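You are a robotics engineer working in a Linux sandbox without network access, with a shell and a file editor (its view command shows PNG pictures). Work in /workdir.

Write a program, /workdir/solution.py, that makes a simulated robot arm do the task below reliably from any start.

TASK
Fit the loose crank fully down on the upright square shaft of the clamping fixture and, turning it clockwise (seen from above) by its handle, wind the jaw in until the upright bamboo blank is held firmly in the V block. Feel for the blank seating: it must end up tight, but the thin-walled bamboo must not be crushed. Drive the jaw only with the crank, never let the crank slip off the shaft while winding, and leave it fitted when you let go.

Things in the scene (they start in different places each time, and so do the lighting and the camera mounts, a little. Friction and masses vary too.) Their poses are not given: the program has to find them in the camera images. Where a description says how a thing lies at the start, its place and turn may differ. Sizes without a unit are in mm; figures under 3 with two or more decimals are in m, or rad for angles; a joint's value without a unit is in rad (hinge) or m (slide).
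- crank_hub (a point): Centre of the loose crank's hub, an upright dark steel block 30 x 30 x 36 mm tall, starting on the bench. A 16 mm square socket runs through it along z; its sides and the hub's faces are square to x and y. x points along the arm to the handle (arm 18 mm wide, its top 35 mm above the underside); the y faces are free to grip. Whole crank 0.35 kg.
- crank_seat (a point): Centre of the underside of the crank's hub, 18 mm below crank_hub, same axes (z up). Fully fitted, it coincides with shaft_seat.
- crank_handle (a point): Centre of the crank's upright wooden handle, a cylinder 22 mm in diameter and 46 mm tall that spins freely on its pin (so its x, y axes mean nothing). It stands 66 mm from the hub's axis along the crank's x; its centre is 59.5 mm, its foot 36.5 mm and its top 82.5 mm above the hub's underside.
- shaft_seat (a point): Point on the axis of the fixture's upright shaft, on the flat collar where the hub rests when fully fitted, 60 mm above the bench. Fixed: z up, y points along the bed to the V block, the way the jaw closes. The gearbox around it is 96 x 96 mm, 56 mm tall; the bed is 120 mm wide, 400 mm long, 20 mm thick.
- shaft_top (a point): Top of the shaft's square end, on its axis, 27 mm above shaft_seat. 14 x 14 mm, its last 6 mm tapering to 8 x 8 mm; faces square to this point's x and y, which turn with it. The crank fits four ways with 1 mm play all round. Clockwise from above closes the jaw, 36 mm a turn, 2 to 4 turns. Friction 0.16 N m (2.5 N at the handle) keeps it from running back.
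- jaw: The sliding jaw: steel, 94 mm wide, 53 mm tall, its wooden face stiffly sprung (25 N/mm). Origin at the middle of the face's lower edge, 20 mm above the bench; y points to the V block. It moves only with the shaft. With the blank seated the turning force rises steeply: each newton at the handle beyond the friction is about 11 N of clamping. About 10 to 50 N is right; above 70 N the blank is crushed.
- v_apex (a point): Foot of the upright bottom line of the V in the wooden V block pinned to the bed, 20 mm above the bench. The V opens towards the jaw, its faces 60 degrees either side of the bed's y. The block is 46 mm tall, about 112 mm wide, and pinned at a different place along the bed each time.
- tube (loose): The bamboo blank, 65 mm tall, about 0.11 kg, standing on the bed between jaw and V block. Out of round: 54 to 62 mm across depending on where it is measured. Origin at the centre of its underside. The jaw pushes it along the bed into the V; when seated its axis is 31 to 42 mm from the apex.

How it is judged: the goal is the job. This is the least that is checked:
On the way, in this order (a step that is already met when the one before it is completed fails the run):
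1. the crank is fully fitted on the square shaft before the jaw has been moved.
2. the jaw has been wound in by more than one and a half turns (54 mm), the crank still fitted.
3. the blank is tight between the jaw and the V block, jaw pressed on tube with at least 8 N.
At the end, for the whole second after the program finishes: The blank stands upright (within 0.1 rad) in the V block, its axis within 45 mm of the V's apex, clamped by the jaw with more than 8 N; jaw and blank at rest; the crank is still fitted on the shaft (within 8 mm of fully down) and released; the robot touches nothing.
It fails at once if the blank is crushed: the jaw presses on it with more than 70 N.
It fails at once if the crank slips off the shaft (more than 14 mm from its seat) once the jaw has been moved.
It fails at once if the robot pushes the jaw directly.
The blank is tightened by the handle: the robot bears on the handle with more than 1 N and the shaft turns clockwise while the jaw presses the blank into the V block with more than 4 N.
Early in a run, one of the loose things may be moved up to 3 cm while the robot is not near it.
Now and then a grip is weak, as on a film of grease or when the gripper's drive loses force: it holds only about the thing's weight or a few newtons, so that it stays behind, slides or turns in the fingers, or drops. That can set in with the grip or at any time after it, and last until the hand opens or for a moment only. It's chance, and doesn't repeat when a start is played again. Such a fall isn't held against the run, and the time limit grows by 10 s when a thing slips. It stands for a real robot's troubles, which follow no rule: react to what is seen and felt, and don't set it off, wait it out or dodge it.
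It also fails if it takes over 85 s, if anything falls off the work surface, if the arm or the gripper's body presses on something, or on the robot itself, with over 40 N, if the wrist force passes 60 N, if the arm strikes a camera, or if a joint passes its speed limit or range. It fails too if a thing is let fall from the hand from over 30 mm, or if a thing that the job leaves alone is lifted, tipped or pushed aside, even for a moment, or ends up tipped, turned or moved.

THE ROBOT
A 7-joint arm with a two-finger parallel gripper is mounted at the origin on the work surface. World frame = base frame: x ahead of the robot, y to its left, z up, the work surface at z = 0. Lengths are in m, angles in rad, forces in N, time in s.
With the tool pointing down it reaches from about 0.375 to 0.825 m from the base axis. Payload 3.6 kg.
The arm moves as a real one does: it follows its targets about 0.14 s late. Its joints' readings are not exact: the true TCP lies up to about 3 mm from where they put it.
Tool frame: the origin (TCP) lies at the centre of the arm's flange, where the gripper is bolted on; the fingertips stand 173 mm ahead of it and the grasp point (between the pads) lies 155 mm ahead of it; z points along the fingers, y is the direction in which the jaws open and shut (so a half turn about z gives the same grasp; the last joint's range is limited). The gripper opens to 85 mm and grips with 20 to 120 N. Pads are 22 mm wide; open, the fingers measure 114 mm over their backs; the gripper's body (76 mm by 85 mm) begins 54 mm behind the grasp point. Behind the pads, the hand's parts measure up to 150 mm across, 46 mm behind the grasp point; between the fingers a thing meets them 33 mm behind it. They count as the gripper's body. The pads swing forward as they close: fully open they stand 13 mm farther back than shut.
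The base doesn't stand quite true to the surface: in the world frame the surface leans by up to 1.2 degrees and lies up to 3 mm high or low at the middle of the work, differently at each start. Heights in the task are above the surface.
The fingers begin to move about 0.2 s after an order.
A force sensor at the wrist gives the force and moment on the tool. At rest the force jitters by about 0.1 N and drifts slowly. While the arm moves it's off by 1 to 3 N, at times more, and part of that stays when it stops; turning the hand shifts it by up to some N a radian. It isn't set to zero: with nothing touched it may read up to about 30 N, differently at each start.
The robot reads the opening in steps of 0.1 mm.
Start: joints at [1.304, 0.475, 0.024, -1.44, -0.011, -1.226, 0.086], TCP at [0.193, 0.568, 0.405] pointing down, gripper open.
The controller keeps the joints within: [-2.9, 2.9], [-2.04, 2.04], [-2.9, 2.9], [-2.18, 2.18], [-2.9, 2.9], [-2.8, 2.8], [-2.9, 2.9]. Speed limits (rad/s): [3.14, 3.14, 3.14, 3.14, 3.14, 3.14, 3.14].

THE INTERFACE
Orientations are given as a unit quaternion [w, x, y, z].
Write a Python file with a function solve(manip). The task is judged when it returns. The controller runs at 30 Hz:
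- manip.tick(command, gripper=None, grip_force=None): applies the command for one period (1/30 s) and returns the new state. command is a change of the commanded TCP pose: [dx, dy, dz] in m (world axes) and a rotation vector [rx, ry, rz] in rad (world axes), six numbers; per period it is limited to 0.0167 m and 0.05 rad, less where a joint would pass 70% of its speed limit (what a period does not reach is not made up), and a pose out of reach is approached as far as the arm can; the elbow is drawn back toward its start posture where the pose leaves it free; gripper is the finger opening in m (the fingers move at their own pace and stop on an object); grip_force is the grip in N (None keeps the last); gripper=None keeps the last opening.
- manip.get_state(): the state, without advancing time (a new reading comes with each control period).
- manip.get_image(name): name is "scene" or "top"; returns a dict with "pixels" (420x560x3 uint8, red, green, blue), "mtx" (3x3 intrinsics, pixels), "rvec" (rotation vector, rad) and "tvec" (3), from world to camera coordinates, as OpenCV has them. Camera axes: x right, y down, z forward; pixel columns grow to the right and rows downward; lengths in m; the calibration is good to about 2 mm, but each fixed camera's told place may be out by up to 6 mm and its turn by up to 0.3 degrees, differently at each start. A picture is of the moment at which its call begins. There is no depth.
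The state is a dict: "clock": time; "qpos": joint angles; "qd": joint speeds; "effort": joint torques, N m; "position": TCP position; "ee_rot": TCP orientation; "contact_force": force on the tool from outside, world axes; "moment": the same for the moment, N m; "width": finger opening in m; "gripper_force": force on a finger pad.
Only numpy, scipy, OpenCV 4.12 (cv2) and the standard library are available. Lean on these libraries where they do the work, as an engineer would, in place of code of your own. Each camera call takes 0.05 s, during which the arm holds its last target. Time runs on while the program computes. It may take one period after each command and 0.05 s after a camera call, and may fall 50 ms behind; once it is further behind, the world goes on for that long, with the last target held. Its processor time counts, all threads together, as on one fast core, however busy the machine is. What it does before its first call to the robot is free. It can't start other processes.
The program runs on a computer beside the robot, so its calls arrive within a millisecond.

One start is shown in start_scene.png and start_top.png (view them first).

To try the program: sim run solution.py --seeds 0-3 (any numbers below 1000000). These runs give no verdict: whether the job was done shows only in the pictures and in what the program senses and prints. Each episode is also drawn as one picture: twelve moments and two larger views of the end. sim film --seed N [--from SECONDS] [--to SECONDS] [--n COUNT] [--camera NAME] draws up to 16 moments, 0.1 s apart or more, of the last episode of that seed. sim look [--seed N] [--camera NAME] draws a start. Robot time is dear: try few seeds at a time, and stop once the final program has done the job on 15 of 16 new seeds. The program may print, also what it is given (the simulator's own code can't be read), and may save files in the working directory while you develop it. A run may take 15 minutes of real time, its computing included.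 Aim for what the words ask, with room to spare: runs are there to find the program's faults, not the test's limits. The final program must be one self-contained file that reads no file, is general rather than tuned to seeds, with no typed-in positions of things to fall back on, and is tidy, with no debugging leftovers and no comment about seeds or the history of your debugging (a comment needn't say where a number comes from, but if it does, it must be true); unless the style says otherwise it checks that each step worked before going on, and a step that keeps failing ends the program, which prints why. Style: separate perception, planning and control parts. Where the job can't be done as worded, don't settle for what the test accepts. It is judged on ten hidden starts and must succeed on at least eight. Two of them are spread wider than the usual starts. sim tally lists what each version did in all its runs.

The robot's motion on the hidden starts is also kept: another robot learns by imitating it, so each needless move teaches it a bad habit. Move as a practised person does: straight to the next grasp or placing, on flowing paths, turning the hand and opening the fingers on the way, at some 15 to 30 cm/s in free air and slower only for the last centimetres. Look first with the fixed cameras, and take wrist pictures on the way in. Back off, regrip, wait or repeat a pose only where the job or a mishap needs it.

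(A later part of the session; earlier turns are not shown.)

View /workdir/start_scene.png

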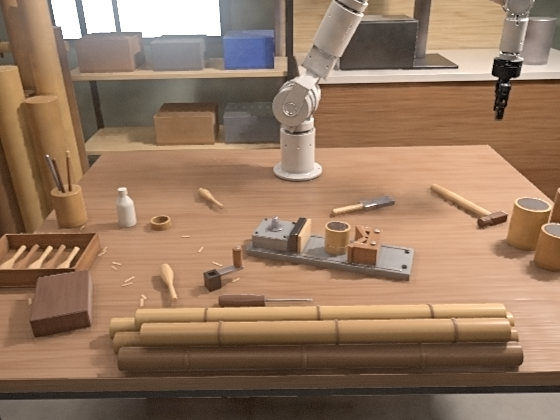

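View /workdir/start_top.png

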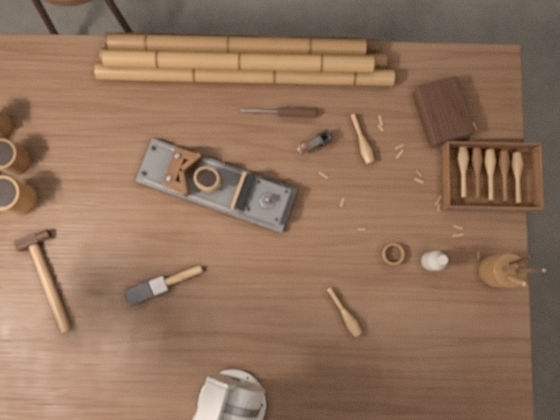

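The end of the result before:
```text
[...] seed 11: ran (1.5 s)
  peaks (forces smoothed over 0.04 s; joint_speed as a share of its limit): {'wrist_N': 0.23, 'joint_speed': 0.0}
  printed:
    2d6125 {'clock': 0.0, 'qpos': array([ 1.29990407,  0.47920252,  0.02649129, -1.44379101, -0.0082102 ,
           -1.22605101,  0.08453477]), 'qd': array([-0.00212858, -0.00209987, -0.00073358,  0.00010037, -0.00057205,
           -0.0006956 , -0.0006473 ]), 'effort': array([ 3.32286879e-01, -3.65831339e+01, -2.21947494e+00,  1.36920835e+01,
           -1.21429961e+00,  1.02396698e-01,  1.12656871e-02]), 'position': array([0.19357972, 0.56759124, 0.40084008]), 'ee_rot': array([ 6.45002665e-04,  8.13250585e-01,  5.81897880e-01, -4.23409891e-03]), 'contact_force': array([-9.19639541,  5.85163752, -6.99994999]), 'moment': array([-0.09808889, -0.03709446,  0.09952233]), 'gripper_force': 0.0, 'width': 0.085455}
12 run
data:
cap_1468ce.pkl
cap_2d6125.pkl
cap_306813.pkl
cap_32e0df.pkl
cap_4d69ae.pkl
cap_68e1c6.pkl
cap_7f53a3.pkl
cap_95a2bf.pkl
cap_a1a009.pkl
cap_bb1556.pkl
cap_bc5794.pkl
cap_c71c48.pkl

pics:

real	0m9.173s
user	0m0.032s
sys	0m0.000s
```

```bash
cd /workdir/data; i=0; for n in 306813 7f53a3 bb1556 4d69ae 68e1c6 1468ce a1a009 95a2bf bc5794 32e0df c71c48 2d6125; do mv cap_$n.pkl s$i.pkl; i=$((i+1)); done; cd ..
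cat > t1.py <<'E'
import pickle,numpy as np,cv2
np.set_printoptions(precision=3,suppress=True)
for s in range(4):
    d=pickle.load(open(f'data/s{s}.pkl','rb'))
    for c in('top','scene'):
        im=d[c][0];R=cv2.Rodrigues(np.array(im['rvec']))[0]
        print(c,im.keys() if s==0 else '',np.array(im['mtx']).ravel(),-R.T@im['tvec'],R[2],np.std(im['pixels'].astype(float)-d[c][1]['pixels'])/1.414)
E
python3 t1.py
```

```text
top dict_keys(['pixels', 'mtx', 'rvec', 'tvec']) [554.515   0.    273.422   0.    554.515 208.87    0.      0.      1.   ] [ 0.3   -0.116  1.427] [ 0.146  0.009 -0.989] 1.8425323842991825
scene dict_keys(['pixels', 'mtx', 'rvec', 'tvec']) [507.051   0.    271.91    0.    507.051 212.319   0.      0.      1.   ] [ 1.609 -0.086  0.671] [-0.884 -0.002 -0.467] 1.667405045219446
top  [554.515   0.    273.422   0.    554.515 208.87    0.      0.      1.   ] [ 0.306 -0.088  1.448] [ 0.137  0.    -0.991] 1.7935238628378896
scene  [507.051   0.    271.91    0.    507.051 212.319   0.      0.      1.   ] [ 1.622 -0.099  0.612] [-0.901  0.016 -0.434] 1.4971881847451272
top  [554.515   0.    273.422   0.    554.515 208.87    0.      0.      1.   ] [ 0.289 -0.093  1.449] [ 0.154 -0.007 -0.988] 2.049232610345759
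scene  [507.051   0.    271.91    0.    507.051 212.319   0.      0.      1.   ] [ 1.626 -0.082  0.658] [-0.885 -0.017 -0.466] 1.6256166960394038
top  [554.515   0.    273.422   0.    554.515 208.87    0.      0.      1.   ] [ 0.278 -0.098  1.445] [ 0.144  0.014 -0.989] 1.915729045040328
scene  [507.051   0.    271.91    0.    507.051 212.319   0.      0.      1.   ] [ 1.614 -0.092  0.676] [-0.876 -0.009 -0.482] 1.5884648752127235
```

```bash
cd /workdir; cat > t2.py <<'E'
import pickle,numpy as np,cv2
from scipy import ndimage
def proj(im,P):
    return cv2.projectPoints(np.asarray(P,float).reshape(-1,3),np.array(im['rvec']),np.array(im['tvec']),np.array(im['mtx']),None)[0].reshape(-1,2)
def back(im,uv,z):
    R=cv2.Rodrigues(np.array(im['rvec']))[0];C=-R.T@im['tvec'];r=R.T@np.linalg.inv(im['mtx'])@np.r_[uv,1];return C+r*(z-C[2])/r[2]
uv=[(255,213),(232,181),(272,160),(306,181),(289,190),(226,217),(279,202),(280,184),(183,222),(291,237),(255,170),(227,199)]
rows=[[],[]]
for s in range(12):
    d=pickle.load(open(f'data/s{s}.pkl','rb'))
    P=back(d['top'][0],uv[s],.065)
    t=[]
    for k,c in enumerate(('top','scene')):
        a=np.mean([i['pixels'] for i in d[c]],0).astype(np.uint8)
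        u,v=proj(d[c][0],P)[0].astype(int)
        t.append(cv2.resize(a[v-14:v+14,u-14:u+14,::-1],None,fx=10,fy=10,interpolation=cv2.INTER_CUBIC))
    rows[s//6].append(np.vstack(t))
cv2.imwrite('z.png',np.vstack([np.hstack(r) for r in rows]))
E
python3 t2.py
```

View /workdir/z.png

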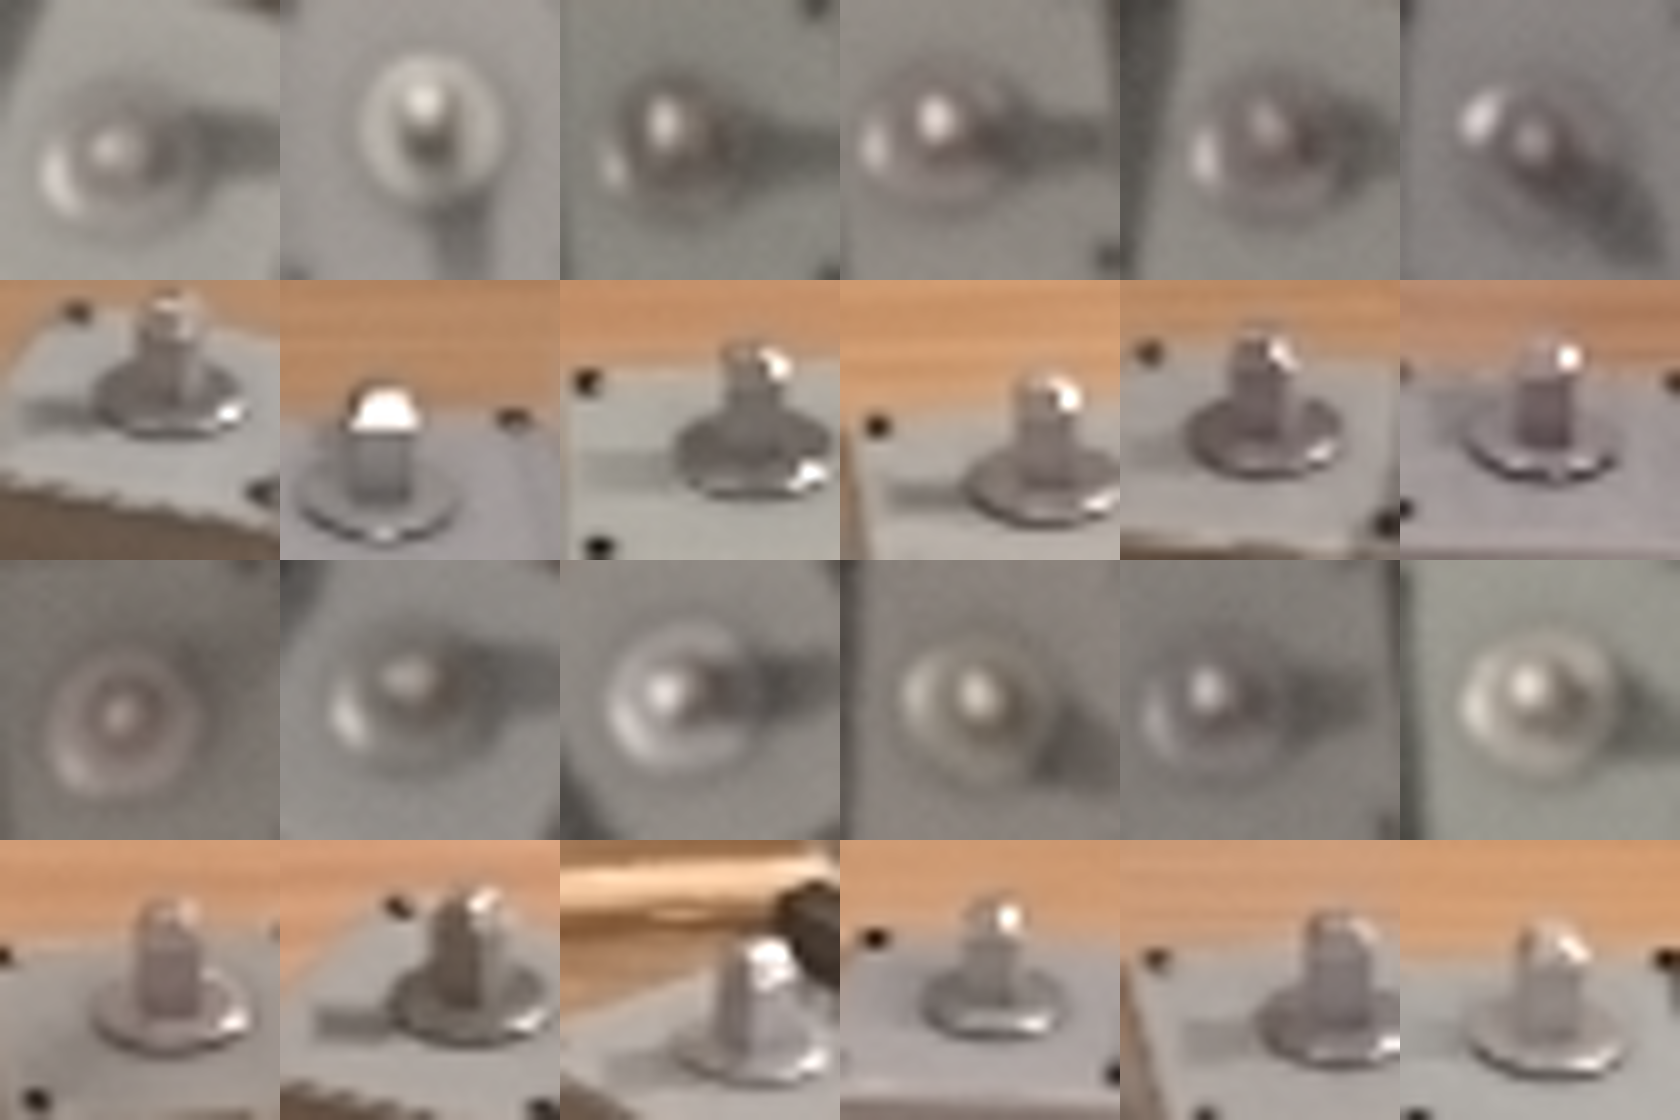

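```bash
cd /workdir; cat > t3.py <<'E'
import pickle,numpy as np,cv2
from t2 import proj,back,uv
def rect(im,a,o,yaw,z,xs,ys):
    X,Y=np.meshgrid(xs,ys);c,s=np.cos(yaw),np.sin(yaw)
    P=np.stack([o[0]+c*X-s*Y,o[1]+s*X+c*Y,X*0+z],-1)
    m=proj(im,P).reshape(*X.shape,2).astype(np.float32)
    return cv2.remap(a,m[...,0],m[...,1],cv2.INTER_CUBIC)
out=[]
for s,yaw in((1,0),(2,.01),(5,0)):
    d=pickle.load(open(f'data/s{s}.pkl','rb'));im=d['top'][0]
    a=np.mean([i['pixels'] for i in d['top']],0).astype(np.uint8)
    P=back(im,uv[s],.065)
    r=rect(im,a,P,yaw,.056,np.arange(-.08,.08,1/3000),np.arange(-.08,.36,1/3000))
    out.append(r.transpose(1,0,2))
cv2.imwrite('z.png',np.vstack(out)[...,::-1])
cr=[(366,186),(402,218),(360,219),(382,187),(370,177),(306,233),(352,176),(388,231),(366,213),(374,254),(380,221),(413,199)]
rows=[[],[]]
for s in range(12):
    d=pickle.load(open(f'data/s{s}.pkl','rb'))
    P=back(d['top'][0],cr[s],.03)
    t=[]
    for k,c in enumerate(('top','scene')):
        a=np.mean([i['pixels'] for i in d[c]],0).astype(np.uint8)
        u,v=proj(d[c][0],P)[0].astype(int)
        v-=8*k
        t.append(cv2.resize(a[v-35:v+35,u-35:u+35,::-1],None,fx=4,fy=4,interpolation=cv2.INTER_CUBIC))
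    rows[s//6].append(np.vstack(t))
cv2.imwrite('z2.png',np.vstack([np.hstack(r) for r in rows]))
E
python3 t3.py
```

View /workdir/z.png

View /workdir/z2.png

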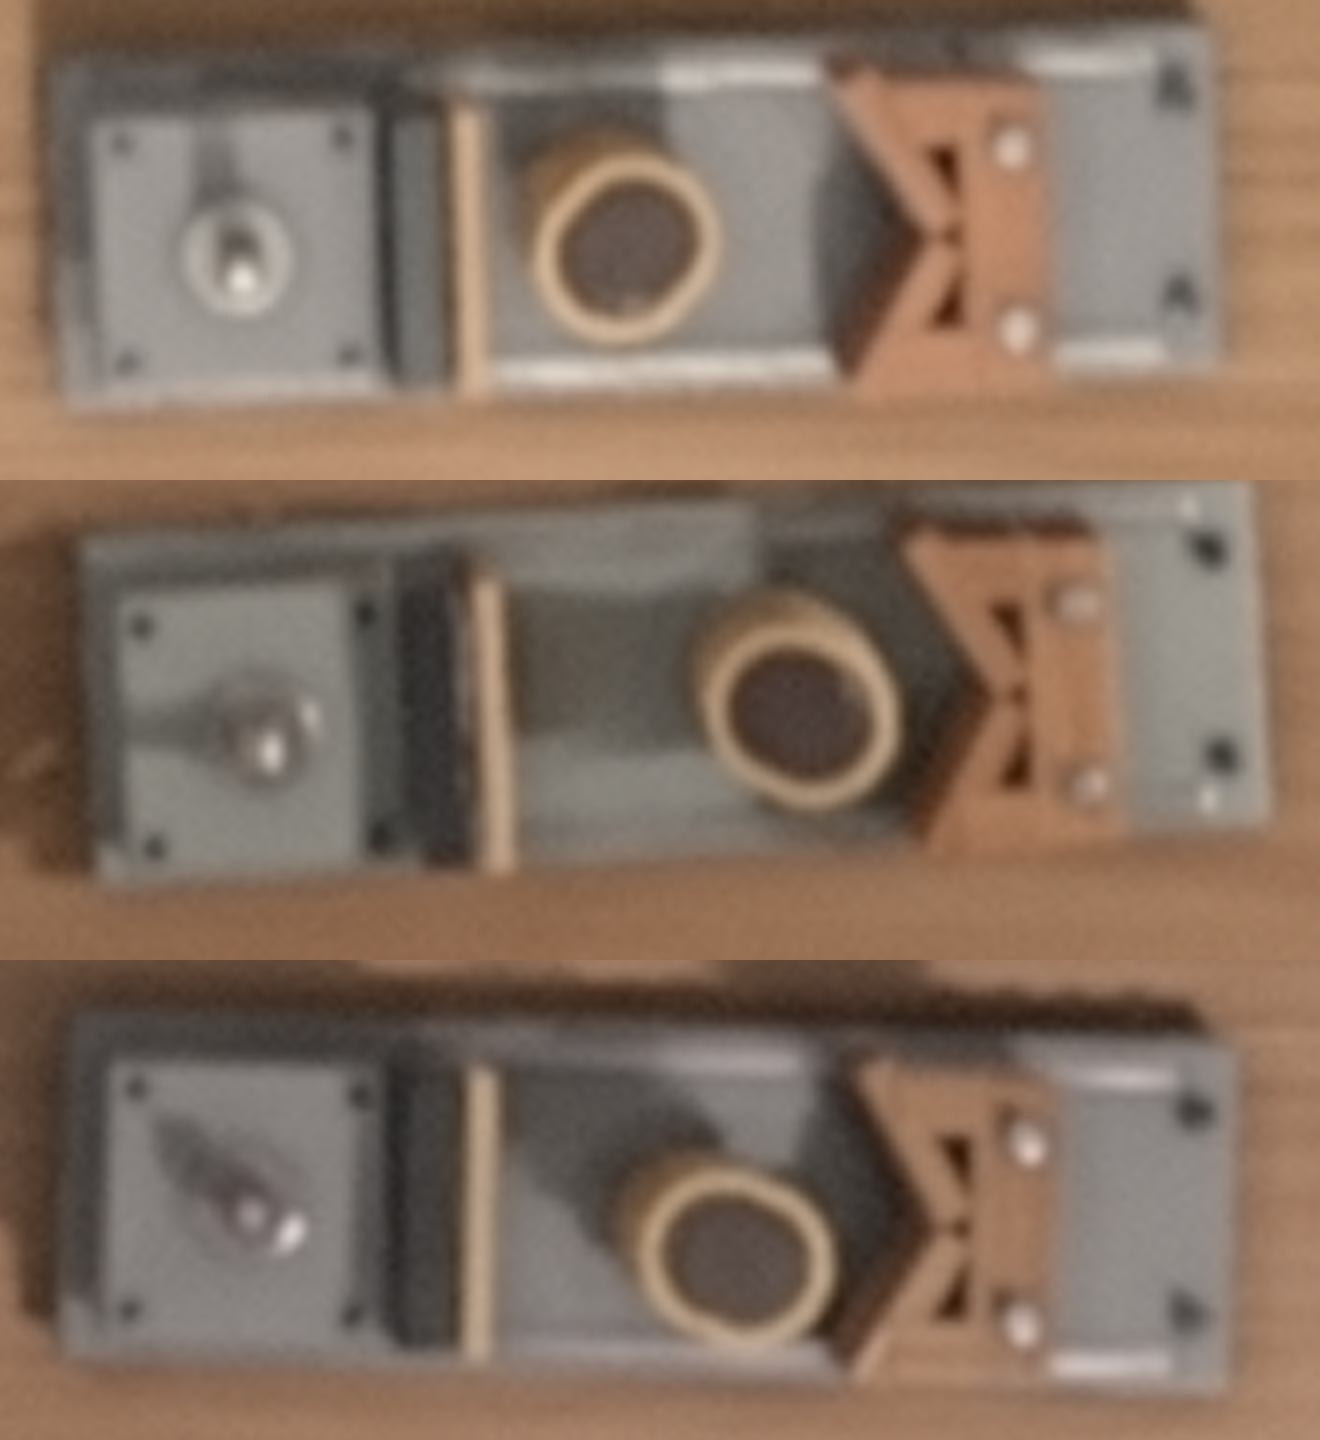

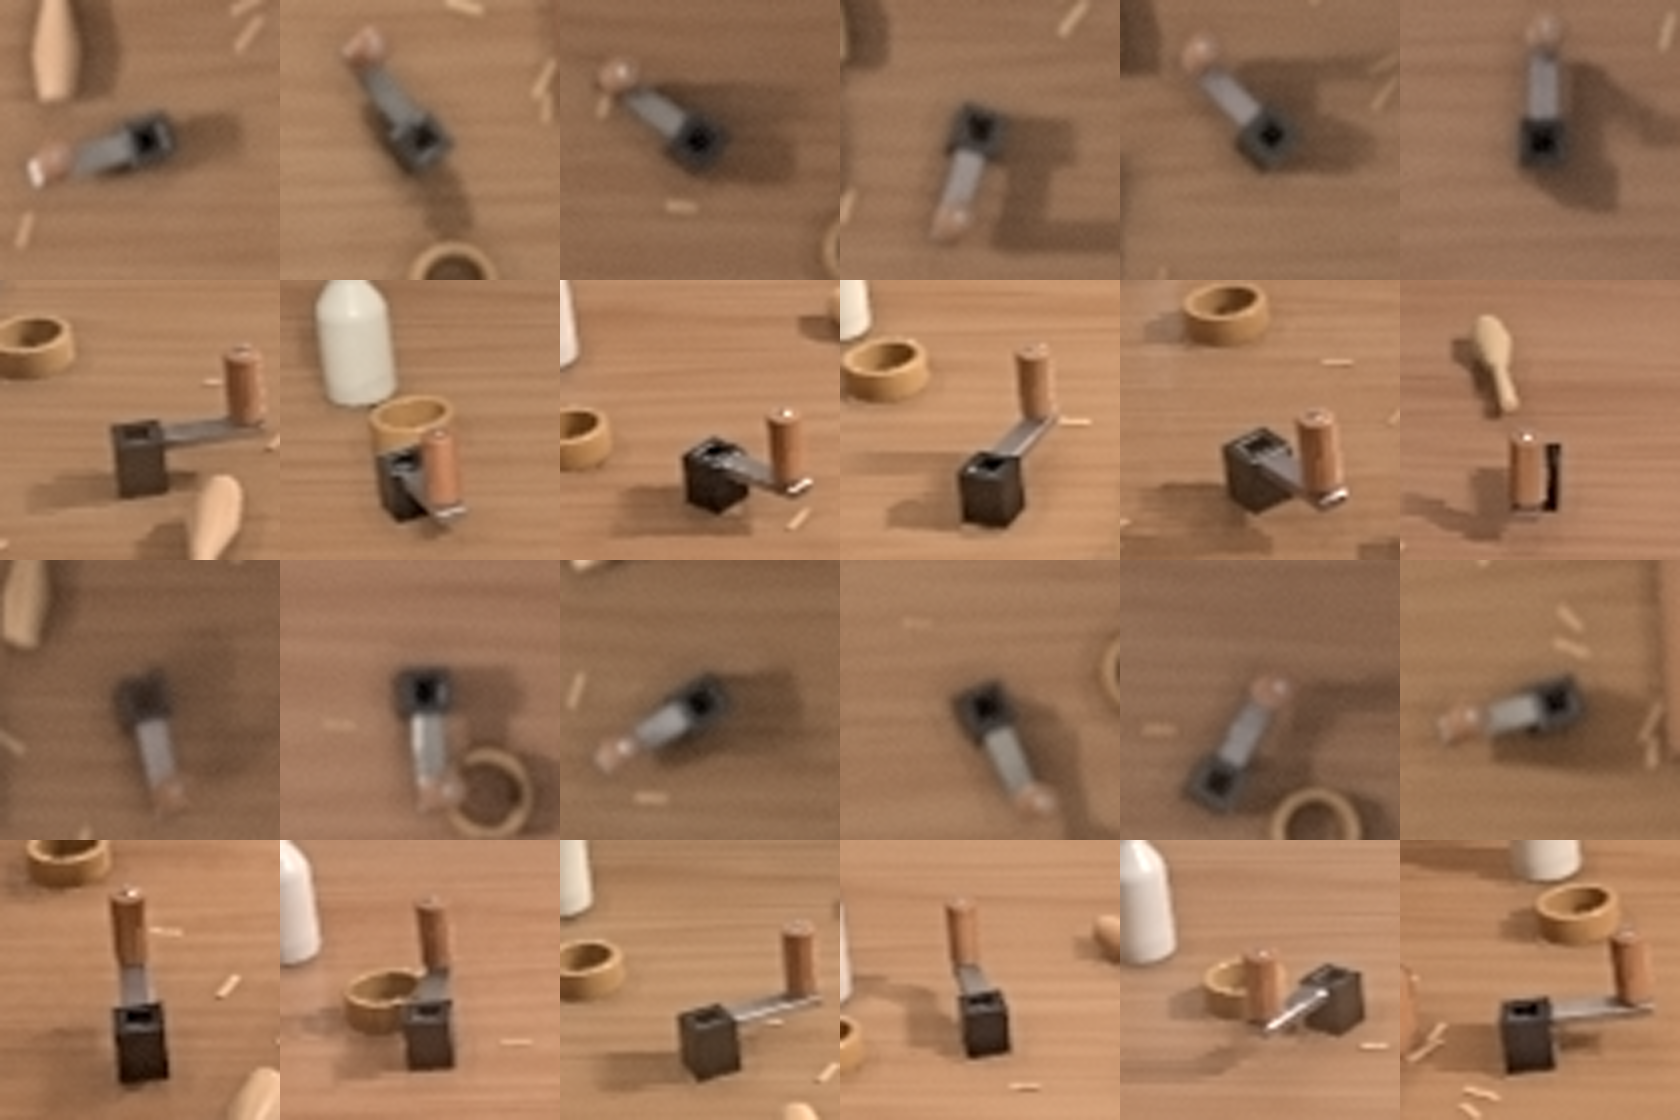

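```bash
cd /workdir; cat > perc.py <<'E'
from collections import namedtuple

import cv2
import numpy as np
from scipy.optimize import least_squares
from scipy.spatial.transform import Rotation

cv2.setNumThreads(1)

# ---------------------------------------------------------------- geometry of the things (m)

HUB_HALF, HUB_HEIGHT = 0.015, 0.036
CRANK_RADIUS = 0.066
SEAT_HEIGHT, SHAFT_LENGTH = 0.060, 0.027
PITCH = 0.036
# Dark screw heads on the gearbox and on the bed's far end; origin on the bench under the shaft.
SCREWS = np.array([[-0.037, -0.037, 0.057], [0.037, -0.037, 0.057],
                   [-0.037, 0.037, 0.057], [0.037, 0.037, 0.057],
                   [-0.035, 0.322, 0.021], [0.035, 0.322, 0.021]])


class Failure(Exception):
    """A step that could not be done; the message says why."""


def rotation(vector):
    return cv2.Rodrigues(np.asarray(vector, float))[0]


def heading(angle):
    return np.array([np.cos(angle), np.sin(angle), 0.0])


def wrap(angle, period=2 * np.pi):
    return (angle + period / 2) % period - period / 2


class Pose(namedtuple("Pose", "p R")):
    def apply(self, points):
        return np.asarray(points) @ self.R.T + self.p

    def local(self, points):
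        return (np.asarray(points) - self.p) @ self.R

    @property
    def yaw(self):
        return np.arctan2(self.R[1, 0], self.R[0, 0])


def upright(x, y, z, yaw):
    return Pose(np.array([x, y, z]), rotation([0, 0, yaw]))


# ---------------------------------------------------------------- perception

class View:
    """One picture with its camera."""

    def __init__(self, name, image):
        self.name = name
        self.pixels = image["pixels"].astype(np.float32)
        self.K = np.asarray(image["mtx"], float)
        R = rotation(image["rvec"])
        self.told = self.camera = Pose(-R.T @ np.asarray(image["tvec"], float), R.T)

    def project(self, points, camera=None):
        ray = (camera or self.camera).local(points) @ self.K.T
        return ray[..., :2] / ray[..., 2:]

    def plan(self, frame, corner, size, step):
        """The picture resampled on a frame's xy plane: rows run along y, columns along x."""
        cells = np.float32([[0, 0], [100, 0], [100, 100], [0, 100]])
        points = frame.apply(np.c_[cells * step + corner, np.zeros(4)])
        warp = cv2.getPerspectiveTransform(cells, np.float32(self.project(points)))
        shape = tuple(int(round(s / step)) for s in size)
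        return cv2.warpPerspective(self.pixels, warp, shape, borderMode=cv2.BORDER_REPLICATE,
                                   flags=cv2.INTER_LINEAR | cv2.WARP_INVERSE_MAP)


def warmth(pixels):
    """Red against blue: high on wood, lit or shaded, and near zero on steel."""
    return (pixels[..., 0] - pixels[..., 2]) / (pixels[..., 0] + pixels[..., 2] + 10)


def steel_map(pixels, bench):
    return np.clip((0.8 - warmth(pixels) / warmth(bench)) / 0.45, 0, 1).astype(np.float32)


def search_plan(view, height, step, turns, patches):
    """Best place and turn, within the arm's reach, for a pattern of patches in the top view.

    A patch is (x0, x1, y0, y1, weight of steel, weight of darkness)."""
    corner, size = np.array([0.1, -0.8]), (0.95, 1.6)
    plan = view.plan(upright(0, 0, height, 0), corner, size, step)
    bench = np.median(plan[::4, ::4].reshape(-1, 3), axis=0)
    dark = np.clip((0.65 - plan[..., 0] / bench[0]) / 0.3, 0, 1)
    maps = [steel_map(plan, bench), dark.astype(np.float32)]
    half = int(np.abs(np.array(patches)[:, :4]).max() * 1.1 / step) + 1
    grid = np.dstack(np.meshgrid(*[np.arange(-half, half + 1) * step] * 2))
    xy = np.dstack(np.meshgrid(np.arange(plan.shape[1]), np.arange(plan.shape[0]))) * step + corner
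    radius = np.hypot(xy[..., 0], xy[..., 1])
    reach = np.uint8((radius > 0.33) & (radius < 0.9))
    best = (-np.inf, None)
    for yaw in np.arange(turns) * 2 * np.pi / turns:
        x, y = np.moveaxis(grid @ rotation([0, 0, yaw])[:2, :2], -1, 0)
        kernels = np.zeros((2,) + x.shape, np.float32)
        for x0, x1, y0, y1, *weights in patches:
            inside = (x >= x0) & (x <= x1) & (y >= y0) & (y <= y1)
            kernels += np.multiply.outer(weights, inside / max(inside.sum(), 1))
        score = sum(cv2.filter2D(m, -1, k, borderType=cv2.BORDER_CONSTANT)
                    for m, k in zip(maps, kernels) if k.any())
        _, peak, _, (col, row) = cv2.minMaxLoc(score, reach)
        if peak > best[0]:
            best = (peak, np.r_[xy[row, col], yaw])
    return best


def spot_fixture(top):
    """Rough x, y and turn of the fixture: a steel bed with wood all round and the gearbox at one end."""
    middle = 0.14
    patches = [(-0.055, 0.055, -0.195, -0.075, 1.0, 0), (-0.055, 0.055, -0.075, 0.195, 1.0, 0),
               (-0.09, -0.066, -0.2, 0.2, -0.5, 0), (0.066, 0.09, -0.2, 0.2, -0.5, 0),
               (-0.06, 0.06, -0.23, -0.205, -0.5, 0), (-0.06, 0.06, 0.205, 0.23, -0.5, 0)]
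    score, (x, y, yaw) = search_plan(top, 0.025, 0.008, 60, patches)
    if score < 0.9:
        raise Failure("the fixture is not to be seen")
    return np.r_[upright(x, y, 0, yaw).apply([0, -middle, 0])[:2], yaw]


def spot_crank(top):
    """Rough x, y and turn of the crank: a dark steel hub and a narrow steel arm, on wood."""
    patches = [(-0.012, 0.012, -0.012, 0.012, 0.5, 1.0), (0.018, 0.05, -0.006, 0.006, 1.0, -0.3),
               (0.022, 0.06, 0.016, 0.028, -0.7, 0), (0.022, 0.06, -0.028, -0.016, -0.7, 0),
               (-0.04, -0.026, -0.02, 0.02, -0.5, -0.3),
               (-0.015, 0.015, 0.026, 0.038, -0.3, -0.2), (-0.015, 0.015, -0.038, -0.026, -0.3, -0.2)]
    score, place = search_plan(top, HUB_HEIGHT, 0.004, 24, patches)
    print('crank score', score)
    return place if score > 1.2 else None


def find_screws(view, guesses, slack):
    """Pixels of the fixture's screw heads (NaN where unseen), near one of the guessed poses."""
    grey = cv2.GaussianBlur(view.pixels.mean(axis=2), (0, 0), 0.6)
    around = cv2.morphologyEx(grey, cv2.MORPH_CLOSE, np.ones((7, 7), np.uint8))
    pits = 1 - grey / (around + 1e-3)
    capped = np.minimum(pits, 0.3)
    side = 2 * slack + 1
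    best = (-1, None)
    for pose in guesses:
        expected = view.project(pose.apply(SCREWS))
        votes = sum(cv2.getRectSubPix(capped, (side, side), tuple(uv)) for uv in expected)
        _, peak, _, shift = cv2.minMaxLoc(votes)
        if peak > best[0]:
            best = (peak, expected + shift - slack)
    found = np.full((len(SCREWS), 2), np.nan)
    offsets = np.dstack(np.meshgrid(*[np.arange(-3, 4)] * 2))
    window = np.exp(-(offsets ** 2).sum(axis=2) / 8)
    for i, start in enumerate(best[1]):
        uv = start
        for _ in range(5):
            patch = cv2.getRectSubPix(pits, (7, 7), tuple(uv))
            weight = np.maximum(patch - 0.4 * patch[2:5, 2:5].max(), 0) * window + 1e-9
            uv = uv + np.tensordot(weight, offsets, 2) / weight.sum()
        if patch[3, 3] > 0.12 and np.linalg.norm(uv - start) < 2:
            found[i] = uv
    return found


class Prism:
    """Upright convex solid; faces of one shade are painted in one colour."""

    def __init__(self, outline, z0, z1, shades=4):
        n = len(outline)
        self.corners = np.r_[np.c_[outline, np.full(n, z0)], np.c_[outline, np.full(n, z1)]]
        self.faces = [[i, (i + 1) % n, n + (i + 1) % n, n + i] for i in range(n)]
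        self.faces += [list(range(n, 2 * n)), list(range(n - 1, -1, -1))]
        self.shades = [i * shades // n for i in range(n)] + [shades, shades]
        a, b, c = (self.corners[[face[k] for face in self.faces]] for k in range(3))
        self.anchors, self.normals = a, np.cross(b - a, c - b)


def box(x0, x1, y0, y1, z0, z1):
    return Prism([(x0, y0), (x1, y0), (x1, y1), (x0, y1)], z0, z1)


def cylinder(x, radius, z0, z1):
    return Prism([radius * heading(a)[:2] + (x, 0) for a in np.arange(12) * np.pi / 6], z0, z1, 6)


HUB = box(-HUB_HALF, HUB_HALF, -HUB_HALF, HUB_HALF, 0, HUB_HEIGHT)
SOCKET = box(-0.008, 0.008, -0.008, 0.008, HUB_HEIGHT - 1e-4, HUB_HEIGHT)
ARM = box(HUB_HALF, 0.077, -0.009, 0.009, 0.030, 0.035)
HANDLE = cylinder(CRANK_RADIUS, 0.011, 0.0365, 0.0825)


def crank_solids(view, pose):
    """The crank's parts, far ones first."""
    hub, arm = [(HUB, pose), (SOCKET, pose)], [(ARM, pose), (HANDLE, pose)]
    return hub + arm if pose.local(view.camera.p)[0] > HUB_HALF else arm + hub


class Sketch:
    """Draws solids into a window of a view and fits their pose to the picture.

    The faces' colours and the background are learnt from the picture, so lighting does not matter."""

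    FINE = 4
    SHADES = 7

    def __init__(self, view, solids, margin=7):
        self.view = view
        uv = np.concatenate([view.project(pose.apply(s.corners)) for s, pose in solids])
        limit = view.pixels.shape[1::-1]
        self.origin = np.clip(uv.min(axis=0).astype(int) - margin, 0, np.subtract(limit, 8))
        end = np.clip(uv.max(axis=0).astype(int) + margin + 1, self.origin + 8, limit)
        self.picture = view.pixels[self.origin[1]:end[1], self.origin[0]:end[0]]
        self.blur = 1.0 if view.name == "top" else 0.45
        self.index = {s: i for i, (s, _) in enumerate(solids)}

    def labels(self, solids):
        canvas = np.zeros(np.multiply(self.picture.shape[:2], self.FINE), np.uint8)
        for solid, pose in solids:
            uv = (self.view.project(pose.apply(solid.corners)) - self.origin + 0.5) * self.FINE - 0.5
            uv = np.int32(np.round(uv * 16))
            facing = ((pose.local(self.view.camera.p) - solid.anchors) * solid.normals).sum(axis=1) > 0
            for i in np.flatnonzero(facing):
                label = 1 + self.index[solid] * self.SHADES + solid.shades[i]
                cv2.fillConvexPoly(canvas, uv[solid.faces[i]], label, cv2.LINE_8, 4)
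        return canvas

    def shrink(self, fine):
        small = cv2.resize(fine, self.picture.shape[1::-1], interpolation=cv2.INTER_AREA)
        return cv2.GaussianBlur(small, (0, 0), self.blur).astype(np.float32) / 255

    def learn(self, solids):
        """Background filled in from around the outline, then the best colour for every face."""
        labels = self.labels(solids)
        cover = self.shrink(np.uint8(labels > 0) * 255)
        near = cv2.dilate(np.uint8(cover > 0.15), np.ones((3, 3), np.uint8))
        clear = np.float32(1 - near)[..., None]
        known = np.dstack([self.picture * clear, clear])
        spread = cv2.GaussianBlur(known, (0, 0), 1.5) + 0.01 * cv2.blur(known, (21, 21))
        self.background = spread[..., :3] / (spread[..., 3:] + 1e-6)
        self.support = cv2.dilate(near, np.ones((3, 3), np.uint8)) > 0
        seen = np.flatnonzero(np.bincount(labels.ravel())[1:]) + 1
        shares = np.stack([self.shrink(np.uint8(labels == k) * 255)[self.support] for k in seen], axis=1)
        own = (self.picture - (1 - cover[..., None]) * self.background)[self.support]
        siblings = np.equal.outer(*[(seen - 1) // self.SHADES] * 2)
        alike = np.eye(len(seen)) - siblings / siblings.sum(axis=1)
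        colours = np.linalg.solve(shares.T @ shares + 1.5 * alike + 1e-3 * np.eye(len(seen)), shares.T @ own)
        self.palette = np.zeros((256, 4), np.uint8)
        self.palette[1:, 3] = 255
        for part in self.index.values():
            mine = (seen - 1) // self.SHADES == part
            if mine.any():
                first = 1 + part * self.SHADES
                self.palette[first:first + self.SHADES, :3] = np.clip(colours[mine].mean(axis=0), 0, 255)
        self.palette[seen, :3] = np.clip(colours, 0, 255)

    def draw(self, solids):
        """The solids' colours, weighted by their cover, and that cover as a fourth channel."""
        fine = self.palette.view(np.uint32).ravel().take(self.labels(solids))
        return self.shrink(fine.view(np.uint8).reshape(fine.shape + (4,)))

    def misfit(self, solids):
        drawn = self.draw(solids)
        return (255 * drawn[..., :3] + (1 - drawn[..., 3:]) * self.background - self.picture)[self.support]

    def fit(self, model, start, steps, rounds=5):
        """Robust Gauss-Newton on model's parameters; steps move the outline by about half a pixel."""
        x, steps = np.array(start, float), np.asarray(steps, float)
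        for _ in range(rounds):
            self.learn(model(x))
            error = self.misfit(model(x))
            slopes = np.stack([self.misfit(model(x + d)) - self.misfit(model(x - d))
                               for d in np.diag(steps)], axis=-1) / 2
            weight = 1 / (1 + (error ** 2).mean(axis=1) / 15 ** 2)
            weighted = (slopes * weight[:, None, None]).reshape(-1, len(x))
            normal = weighted.T @ slopes.reshape(-1, len(x)) + 200 * np.eye(len(x))
            move = np.clip(-1.3 * np.linalg.solve(normal, weighted.T @ error.ravel()), -3, 3)
            x += move * steps
            if np.abs(move).max() < 0.1:
                break
        plain = (self.background - self.picture)[self.support]
        self.quality = 1 - np.abs(error).sum() / np.abs(plain).sum()
        return x
E
cat > t4.py <<'E'
import pickle,time
from perc import *
np.set_printoptions(precision=4,suppress=True,linewidth=150)
tiles=[]
for s in range(12):
    d=pickle.load(open(f'data/s{s}.pkl','rb'))
    top,sc=View('top',d['top'][0]),View('scene',d['scene'][0])
    t=time.process_time();f=spot_fixture(top);t1=time.process_time();c=spot_crank(top);t2=time.process_time()
    gs=[upright(f[0],f[1],0,f[2]+a) for a in np.arange(-.08,.081,.008)]
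    a=find_screws(top,gs,8)
    ok=~np.isnan(a[:,0])
    r=least_squares(lambda x:(top.project(upright(x[0],x[1],0,x[2]).apply(SCREWS))-a)[ok].ravel(),f)
    b=find_screws(sc,[upright(r.x[0],r.x[1],0,r.x[2]+k) for k in (-.015,0,.015)],12);okb=~np.isnan(b[:,0])
    r2=least_squares(lambda x:(sc.project(upright(x[0],x[1],0,x[2]).apply(SCREWS))-b)[okb].ravel(),f)
    t3=time.process_time()
    print(s,f,r.x,r2.x-r.x,ok*1,okb*1);print('  ',r.fun.round(1),r2.fun.round(1))
    col=[]
    for v in (top,sc):
        m=lambda x:crank_solids(v,upright(x[0],x[1],0,x[2]))
        x0=c if v is top else c+r2.x-r.x
        sk=Sketch(v,m(x0),10);t4=time.process_time()
        c=sk.fit(m,x0,[.0012,.0012,.025] if v is top else [.002,.001,.025],8)
        print('   crank',c,c-x0,sk.quality,time.process_time()-t4)
        dr=sk.draw(m(c));syn=255*dr[...,:3]+(1-dr[...,3:])*sk.background
        for im in (sk.picture,syn):
            T=np.zeros((70,70,3));T[:im.shape[0],:im.shape[1]]=im[:70,:70];col.append(cv2.resize(T,None,fx=4,fy=4,interpolation=cv2.INTER_CUBIC))
    tiles.append(np.vstack([np.hstack(col[:2]),np.hstack(col[2:])]))
    print('   t',t1-t,t2-t1,t3-t2)
cv2.imwrite('z.png',np.vstack([np.hstack(tiles[i:i+4]) for i in (0,4,8)])[...,::-1].clip(0,255).astype(np.uint8))
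E
OMP_NUM_THREADS=1 OPENBLAS_NUM_THREADS=1 python3 t4.py
```

View /workdir/z.png

```text
crank score 1.83148992061615
0 [ 0.4887 -0.0531  5.969 ] [ 0.4895 -0.052   5.9333] [-0.0282  0.0013  0.0266] [1 1 1 1 1 1] [1 1 1 1 1 1]
   [-0.7 -0.5 -0.8 -0.2 -0.4 -0.  -0.1  0.   0.8  0.3  1.2  0.5] [ 1.1  1.1  1.8  0.7  0.4  0.6  1.4  0.5 -2.6  0.  -1.9 -0.4]
   crank [ 0.5663 -0.3435  1.826 ] [ 0.0023  0.0045 -0.0066] 0.62193644 0.02622054000000007
   crank [ 0.5476 -0.3443  1.8498] [ 0.0094 -0.0021 -0.0028] 0.653345 0.030742778999999998
   t 0.11048537300000005 0.25374981899999993 0.016227741000000018
crank score 1.8406641483306885
1 [0.572 0.012 0.   ] [0.5736 0.0154 0.0392] [ 0.0183 -0.012   0.0036] [0 1 1 1 1 1] [1 1 1 1 1 1]
   [-0.7 -0.1 -0.1  0.5 -0.6 -0.1  0.8 -0.2  0.6 -0. ] [-0.3  0.1  0.1 -0.2  0.2  0.2  0.2 -0.3 -0.4  0.4  0.1 -0. ]
   crank [ 0.4723 -0.4176  0.5934] [ 0.0043 -0.0016  0.0698] 0.6815314 0.02874224599999997
   crank [ 0.4878 -0.4265  0.5446] [-0.0028  0.0031 -0.0524] 0.6276151 0.024118426000000026
   t 0.10124918399999994 0.247381277 0.01418630799999998
crank score 2.093278646469116
2 [ 0.6346 -0.0912  0.1047] [ 0.6341 -0.0888  0.0663] [-0.0051  0.003   0.0221] [1 1 1 1 1 1] [1 1 1 1 1 1]
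   [-0.8  0.  -0.8  0.1 -0.5  0.  -0.1 -0.1  1.1 -0.2  1.3  0.2] [ 0.5 -0.2  1.  -0.2 -0.  -0.5  0.9  0.1 -1.5  1.  -1.   1. ]
   crank [ 0.4866 -0.3249  0.9993] [-0.0014 -0.0009 -0.0479] 0.64752704 0.014304947000000068
   crank [ 0.4926 -0.3172  0.9446] [ 0.0111  0.0047 -0.0767] 0.7018026 0.027472253000000002
   t 0.10051056399999991 0.24496964200000004 0.01303811499999985
crank score 1.7909563779830933
3 [ 0.5611 -0.1449  0.2094] [ 0.5571 -0.1483  0.1642] [0.0068 0.0037 0.0059] [1 1 1 1 1 1] [1 1 1 1 1 1]
   [-0.5  0.2 -0.7  0.2  0.1 -0.3  0.  -0.1  0.5 -0.2  0.7  0.1] [ 0.1 -0.4  0.3  0.3 -0.1 -0.7  0.2  0.3 -0.3 -0.  -0.3  0.6]
   crank [ 0.5561 -0.3556  2.8154] [ 0.0001 -0.0036 -0.0644] 0.7225555 0.02406302699999996
   crank [ 0.5651 -0.3497  2.8263] [0.0022 0.0021 0.0049] 0.73733914 0.029817116000000254
   t 0.09902906000000011 0.24418899100000013 0.015012798999999966
crank score 1.9471312761306763
4 [ 0.5429 -0.1209  6.0737] [ 0.5518 -0.1233  6.1103] [-0.0101  0.0009  0.002 ] [1 0 1 1 1 1] [1 1 1 1 1 1]
   [-0.2 -0.2 -0.2  0.3  0.3 -0.1  0.3  0.  -0.2 -0.1] [ 1.2  0.8  1.1  0.4  0.7  0.4  0.4  0.  -1.5  0.2 -1.7 -0.2]
   crank [ 0.5973 -0.3375  0.806 ] [ 0.0013 -0.0015  0.0206] 0.6882143 0.01582363099999995
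   crank [ 0.5896 -0.34    0.7985] [ 0.0024 -0.0034 -0.0094] 0.69702786 0.026904781999999905
   t 0.10107986300000027 0.25422840099999977 0.013746196000000044
crank score 2.0122952461242676
5 [0.468 0.02  0.   ] [ 0.4714  0.0202 -0.0255] [-0.0052 -0.003   0.0187] [1 1 0 1 1 1] [1 1 1 1 0 1]
   [-0.6  0.  -0.7  0.1 -0.9 -0.1  1.3  0.1  1.  -0.1] [ 0.5  0.1  0.9 -0.2 -0.2 -0.   0.7  0.1 -2.   1. ]
   crank [ 0.4328 -0.1836 -0.02  ] [ 0.0008  0.0004 -0.02  ] 0.727309 0.013054275000000004
   crank [ 0.4347 -0.1892  0.0312] [ 0.007  -0.0026  0.0324] 0.61660856 0.020404909999999887
   t 0.09785851800000023 0.2445105599999997 0.014858159000000093
crank score 1.5214617252349854
6 [ 0.5211 -0.1129  0.2094] [ 0.5212 -0.1145  0.165 ] [0.0002 0.0009 0.0007] [1 1 1 1 1 1] [1 1 1 1 1 1]
   [-0.6 -0.1 -0.5 -0.1 -0.6  0.4 -0.3  0.1  1.  -0.1  1.1 -0.1] [ 1.  -0.1  0.5 -0.2  0.2  0.1  0.4 -0.2 -0.9  0.9 -1.2  0.6]
   crank [ 0.6007 -0.3105  3.3392] [ 0.0007 -0.0025 -0.0642] 0.7523398 0.022529693000000073
   crank [ 0.6056 -0.309   3.3618] [0.0046 0.0006 0.0219] 0.76451147 0.01624157100000012
   t 0.1018138559999997 0.24490076100000024 0.014413396999999772
crank score 1.9988199472427368
7 [ 0.5631 -0.0879  5.8643] [ 0.5644 -0.0885  5.8022] [-0.0097  0.0045  0.0306] [1 1 1 0 1 1] [1 1 0 1 1 1]
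   [-0.6 -0.3 -0.6 -0.3 -0.9 -0.8  1.1  0.7  1.2  0.9] [ 0.2  0.3  1.1  0.7  0.9  0.4 -1.6  0.1 -0.5 -0.2]
   crank [ 0.4586 -0.3702  3.1883] [0.0026 0.0018 0.0467] 0.7055973 0.014982638999999853
   crank [ 0.4571 -0.3653  3.2075] [ 0.0082  0.0004 -0.0114] 0.7424947 0.016914471999999847
   t 0.09905831100000029 0.24944379999999988 0.014425076999999842
crank score 1.9531586170196533
8 [0.4623 0.1187 0.6283] [0.4614 0.1207 0.6233] [ 0.0162 -0.0006  0.0118] [1 1 1 1 1 1] [0 1 0 0 1 0]
   [ 0.2  0.4 -1.4  0.9  0.5 -0.5  0.1 -0.1  0.3 -0.5  0.3 -0.2] [-0.   0.1  0.  -0.1]
   crank [ 0.5006 -0.3497  2.1225] [0.0006 0.0023 0.0281] 0.6527741 0.0219608899999999
   crank [ 0.5148 -0.3505  2.1238] [-0.002  -0.0002 -0.0105] 0.59187484 0.016376221999999885
   t 0.10318847799999986 0.2574147240000002 0.013623367000000108
crank score 1.9518821239471436
9 [ 0.4374 -0.1392  6.1785] [ 0.438  -0.1378  6.2009] [-0.0074  0.0004 -0.0032] [1 1 1 1 1 1] [1 1 1 1 1 1]
   [-0.3 -0.1 -0.3  0.1  0.   0.3  0.2 -0.3  0.1 -0.   0.2  0.1] [ 0.2  0.1  0.4  0.1  0.1  0.1  0.2 -0.  -0.2  0.2 -0.6 -0.1]
   crank [ 0.3887 -0.3537  3.4728] [0.0007 0.0023 0.0694] 0.76948047 0.01152165200000077
   crank [ 0.3794 -0.3539  3.4978] [-0.0019 -0.0006  0.0282] 0.7883088 0.027577743000000154
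   t 0.10216514599999993 0.26457757100000023 0.013990526999999808
crank score 1.7489315271377563
10 [ 0.5771 -0.0409  0.2094] [ 0.5767 -0.0455  0.1598] [0.0017 0.0055 0.0096] [1 1 1 1 1 1] [1 1 1 1 1 1]
   [-0.7  0.1 -0.8  0.   0.2  0.3 -0.2 -0.2  0.8 -0.2  0.8  0. ] [ 0.7 -0.   0.8 -0.6  0.2 -0.2  0.4 -0.  -1.1  1.1 -1.1  0.8]
   crank [ 0.4037 -0.3517  5.8138] [-0.0003  0.0003  0.0542] 0.68279094 0.028897165000000058
   crank [ 0.4101 -0.3474  5.8339] [ 0.0048 -0.0012  0.0104] 0.64809275 0.021489170999999807
   t 0.10226835600000062 0.24813102699999945 0.013352916000000548
crank score 1.8338021039962769
11 [0.5226 0.0368 0.1047] [0.5213 0.0378 0.1076] [ 0.0098 -0.0032 -0.0094] [1 1 0 0 1 1] [1 1 1 1 0 1]
   [ 0.3  0.  -0.3  0.1  0.  -0.  -0.1 -0. ] [ 0.3  0.1 -0.   0.3 -0.5 -0.9 -0.   0.2  0.2  0. ]
   crank [ 0.5226 -0.4508  1.8258] [ 0.0026  0.0012 -0.0068] 0.68754154 0.013792007000000162
   crank [ 0.5254 -0.4539  1.752 ] [-0.007   0.0001 -0.0643] 0.7110344 0.02749493300000072
   t 0.09567710399999996 0.24327216799999984 0.013827217000000225
```

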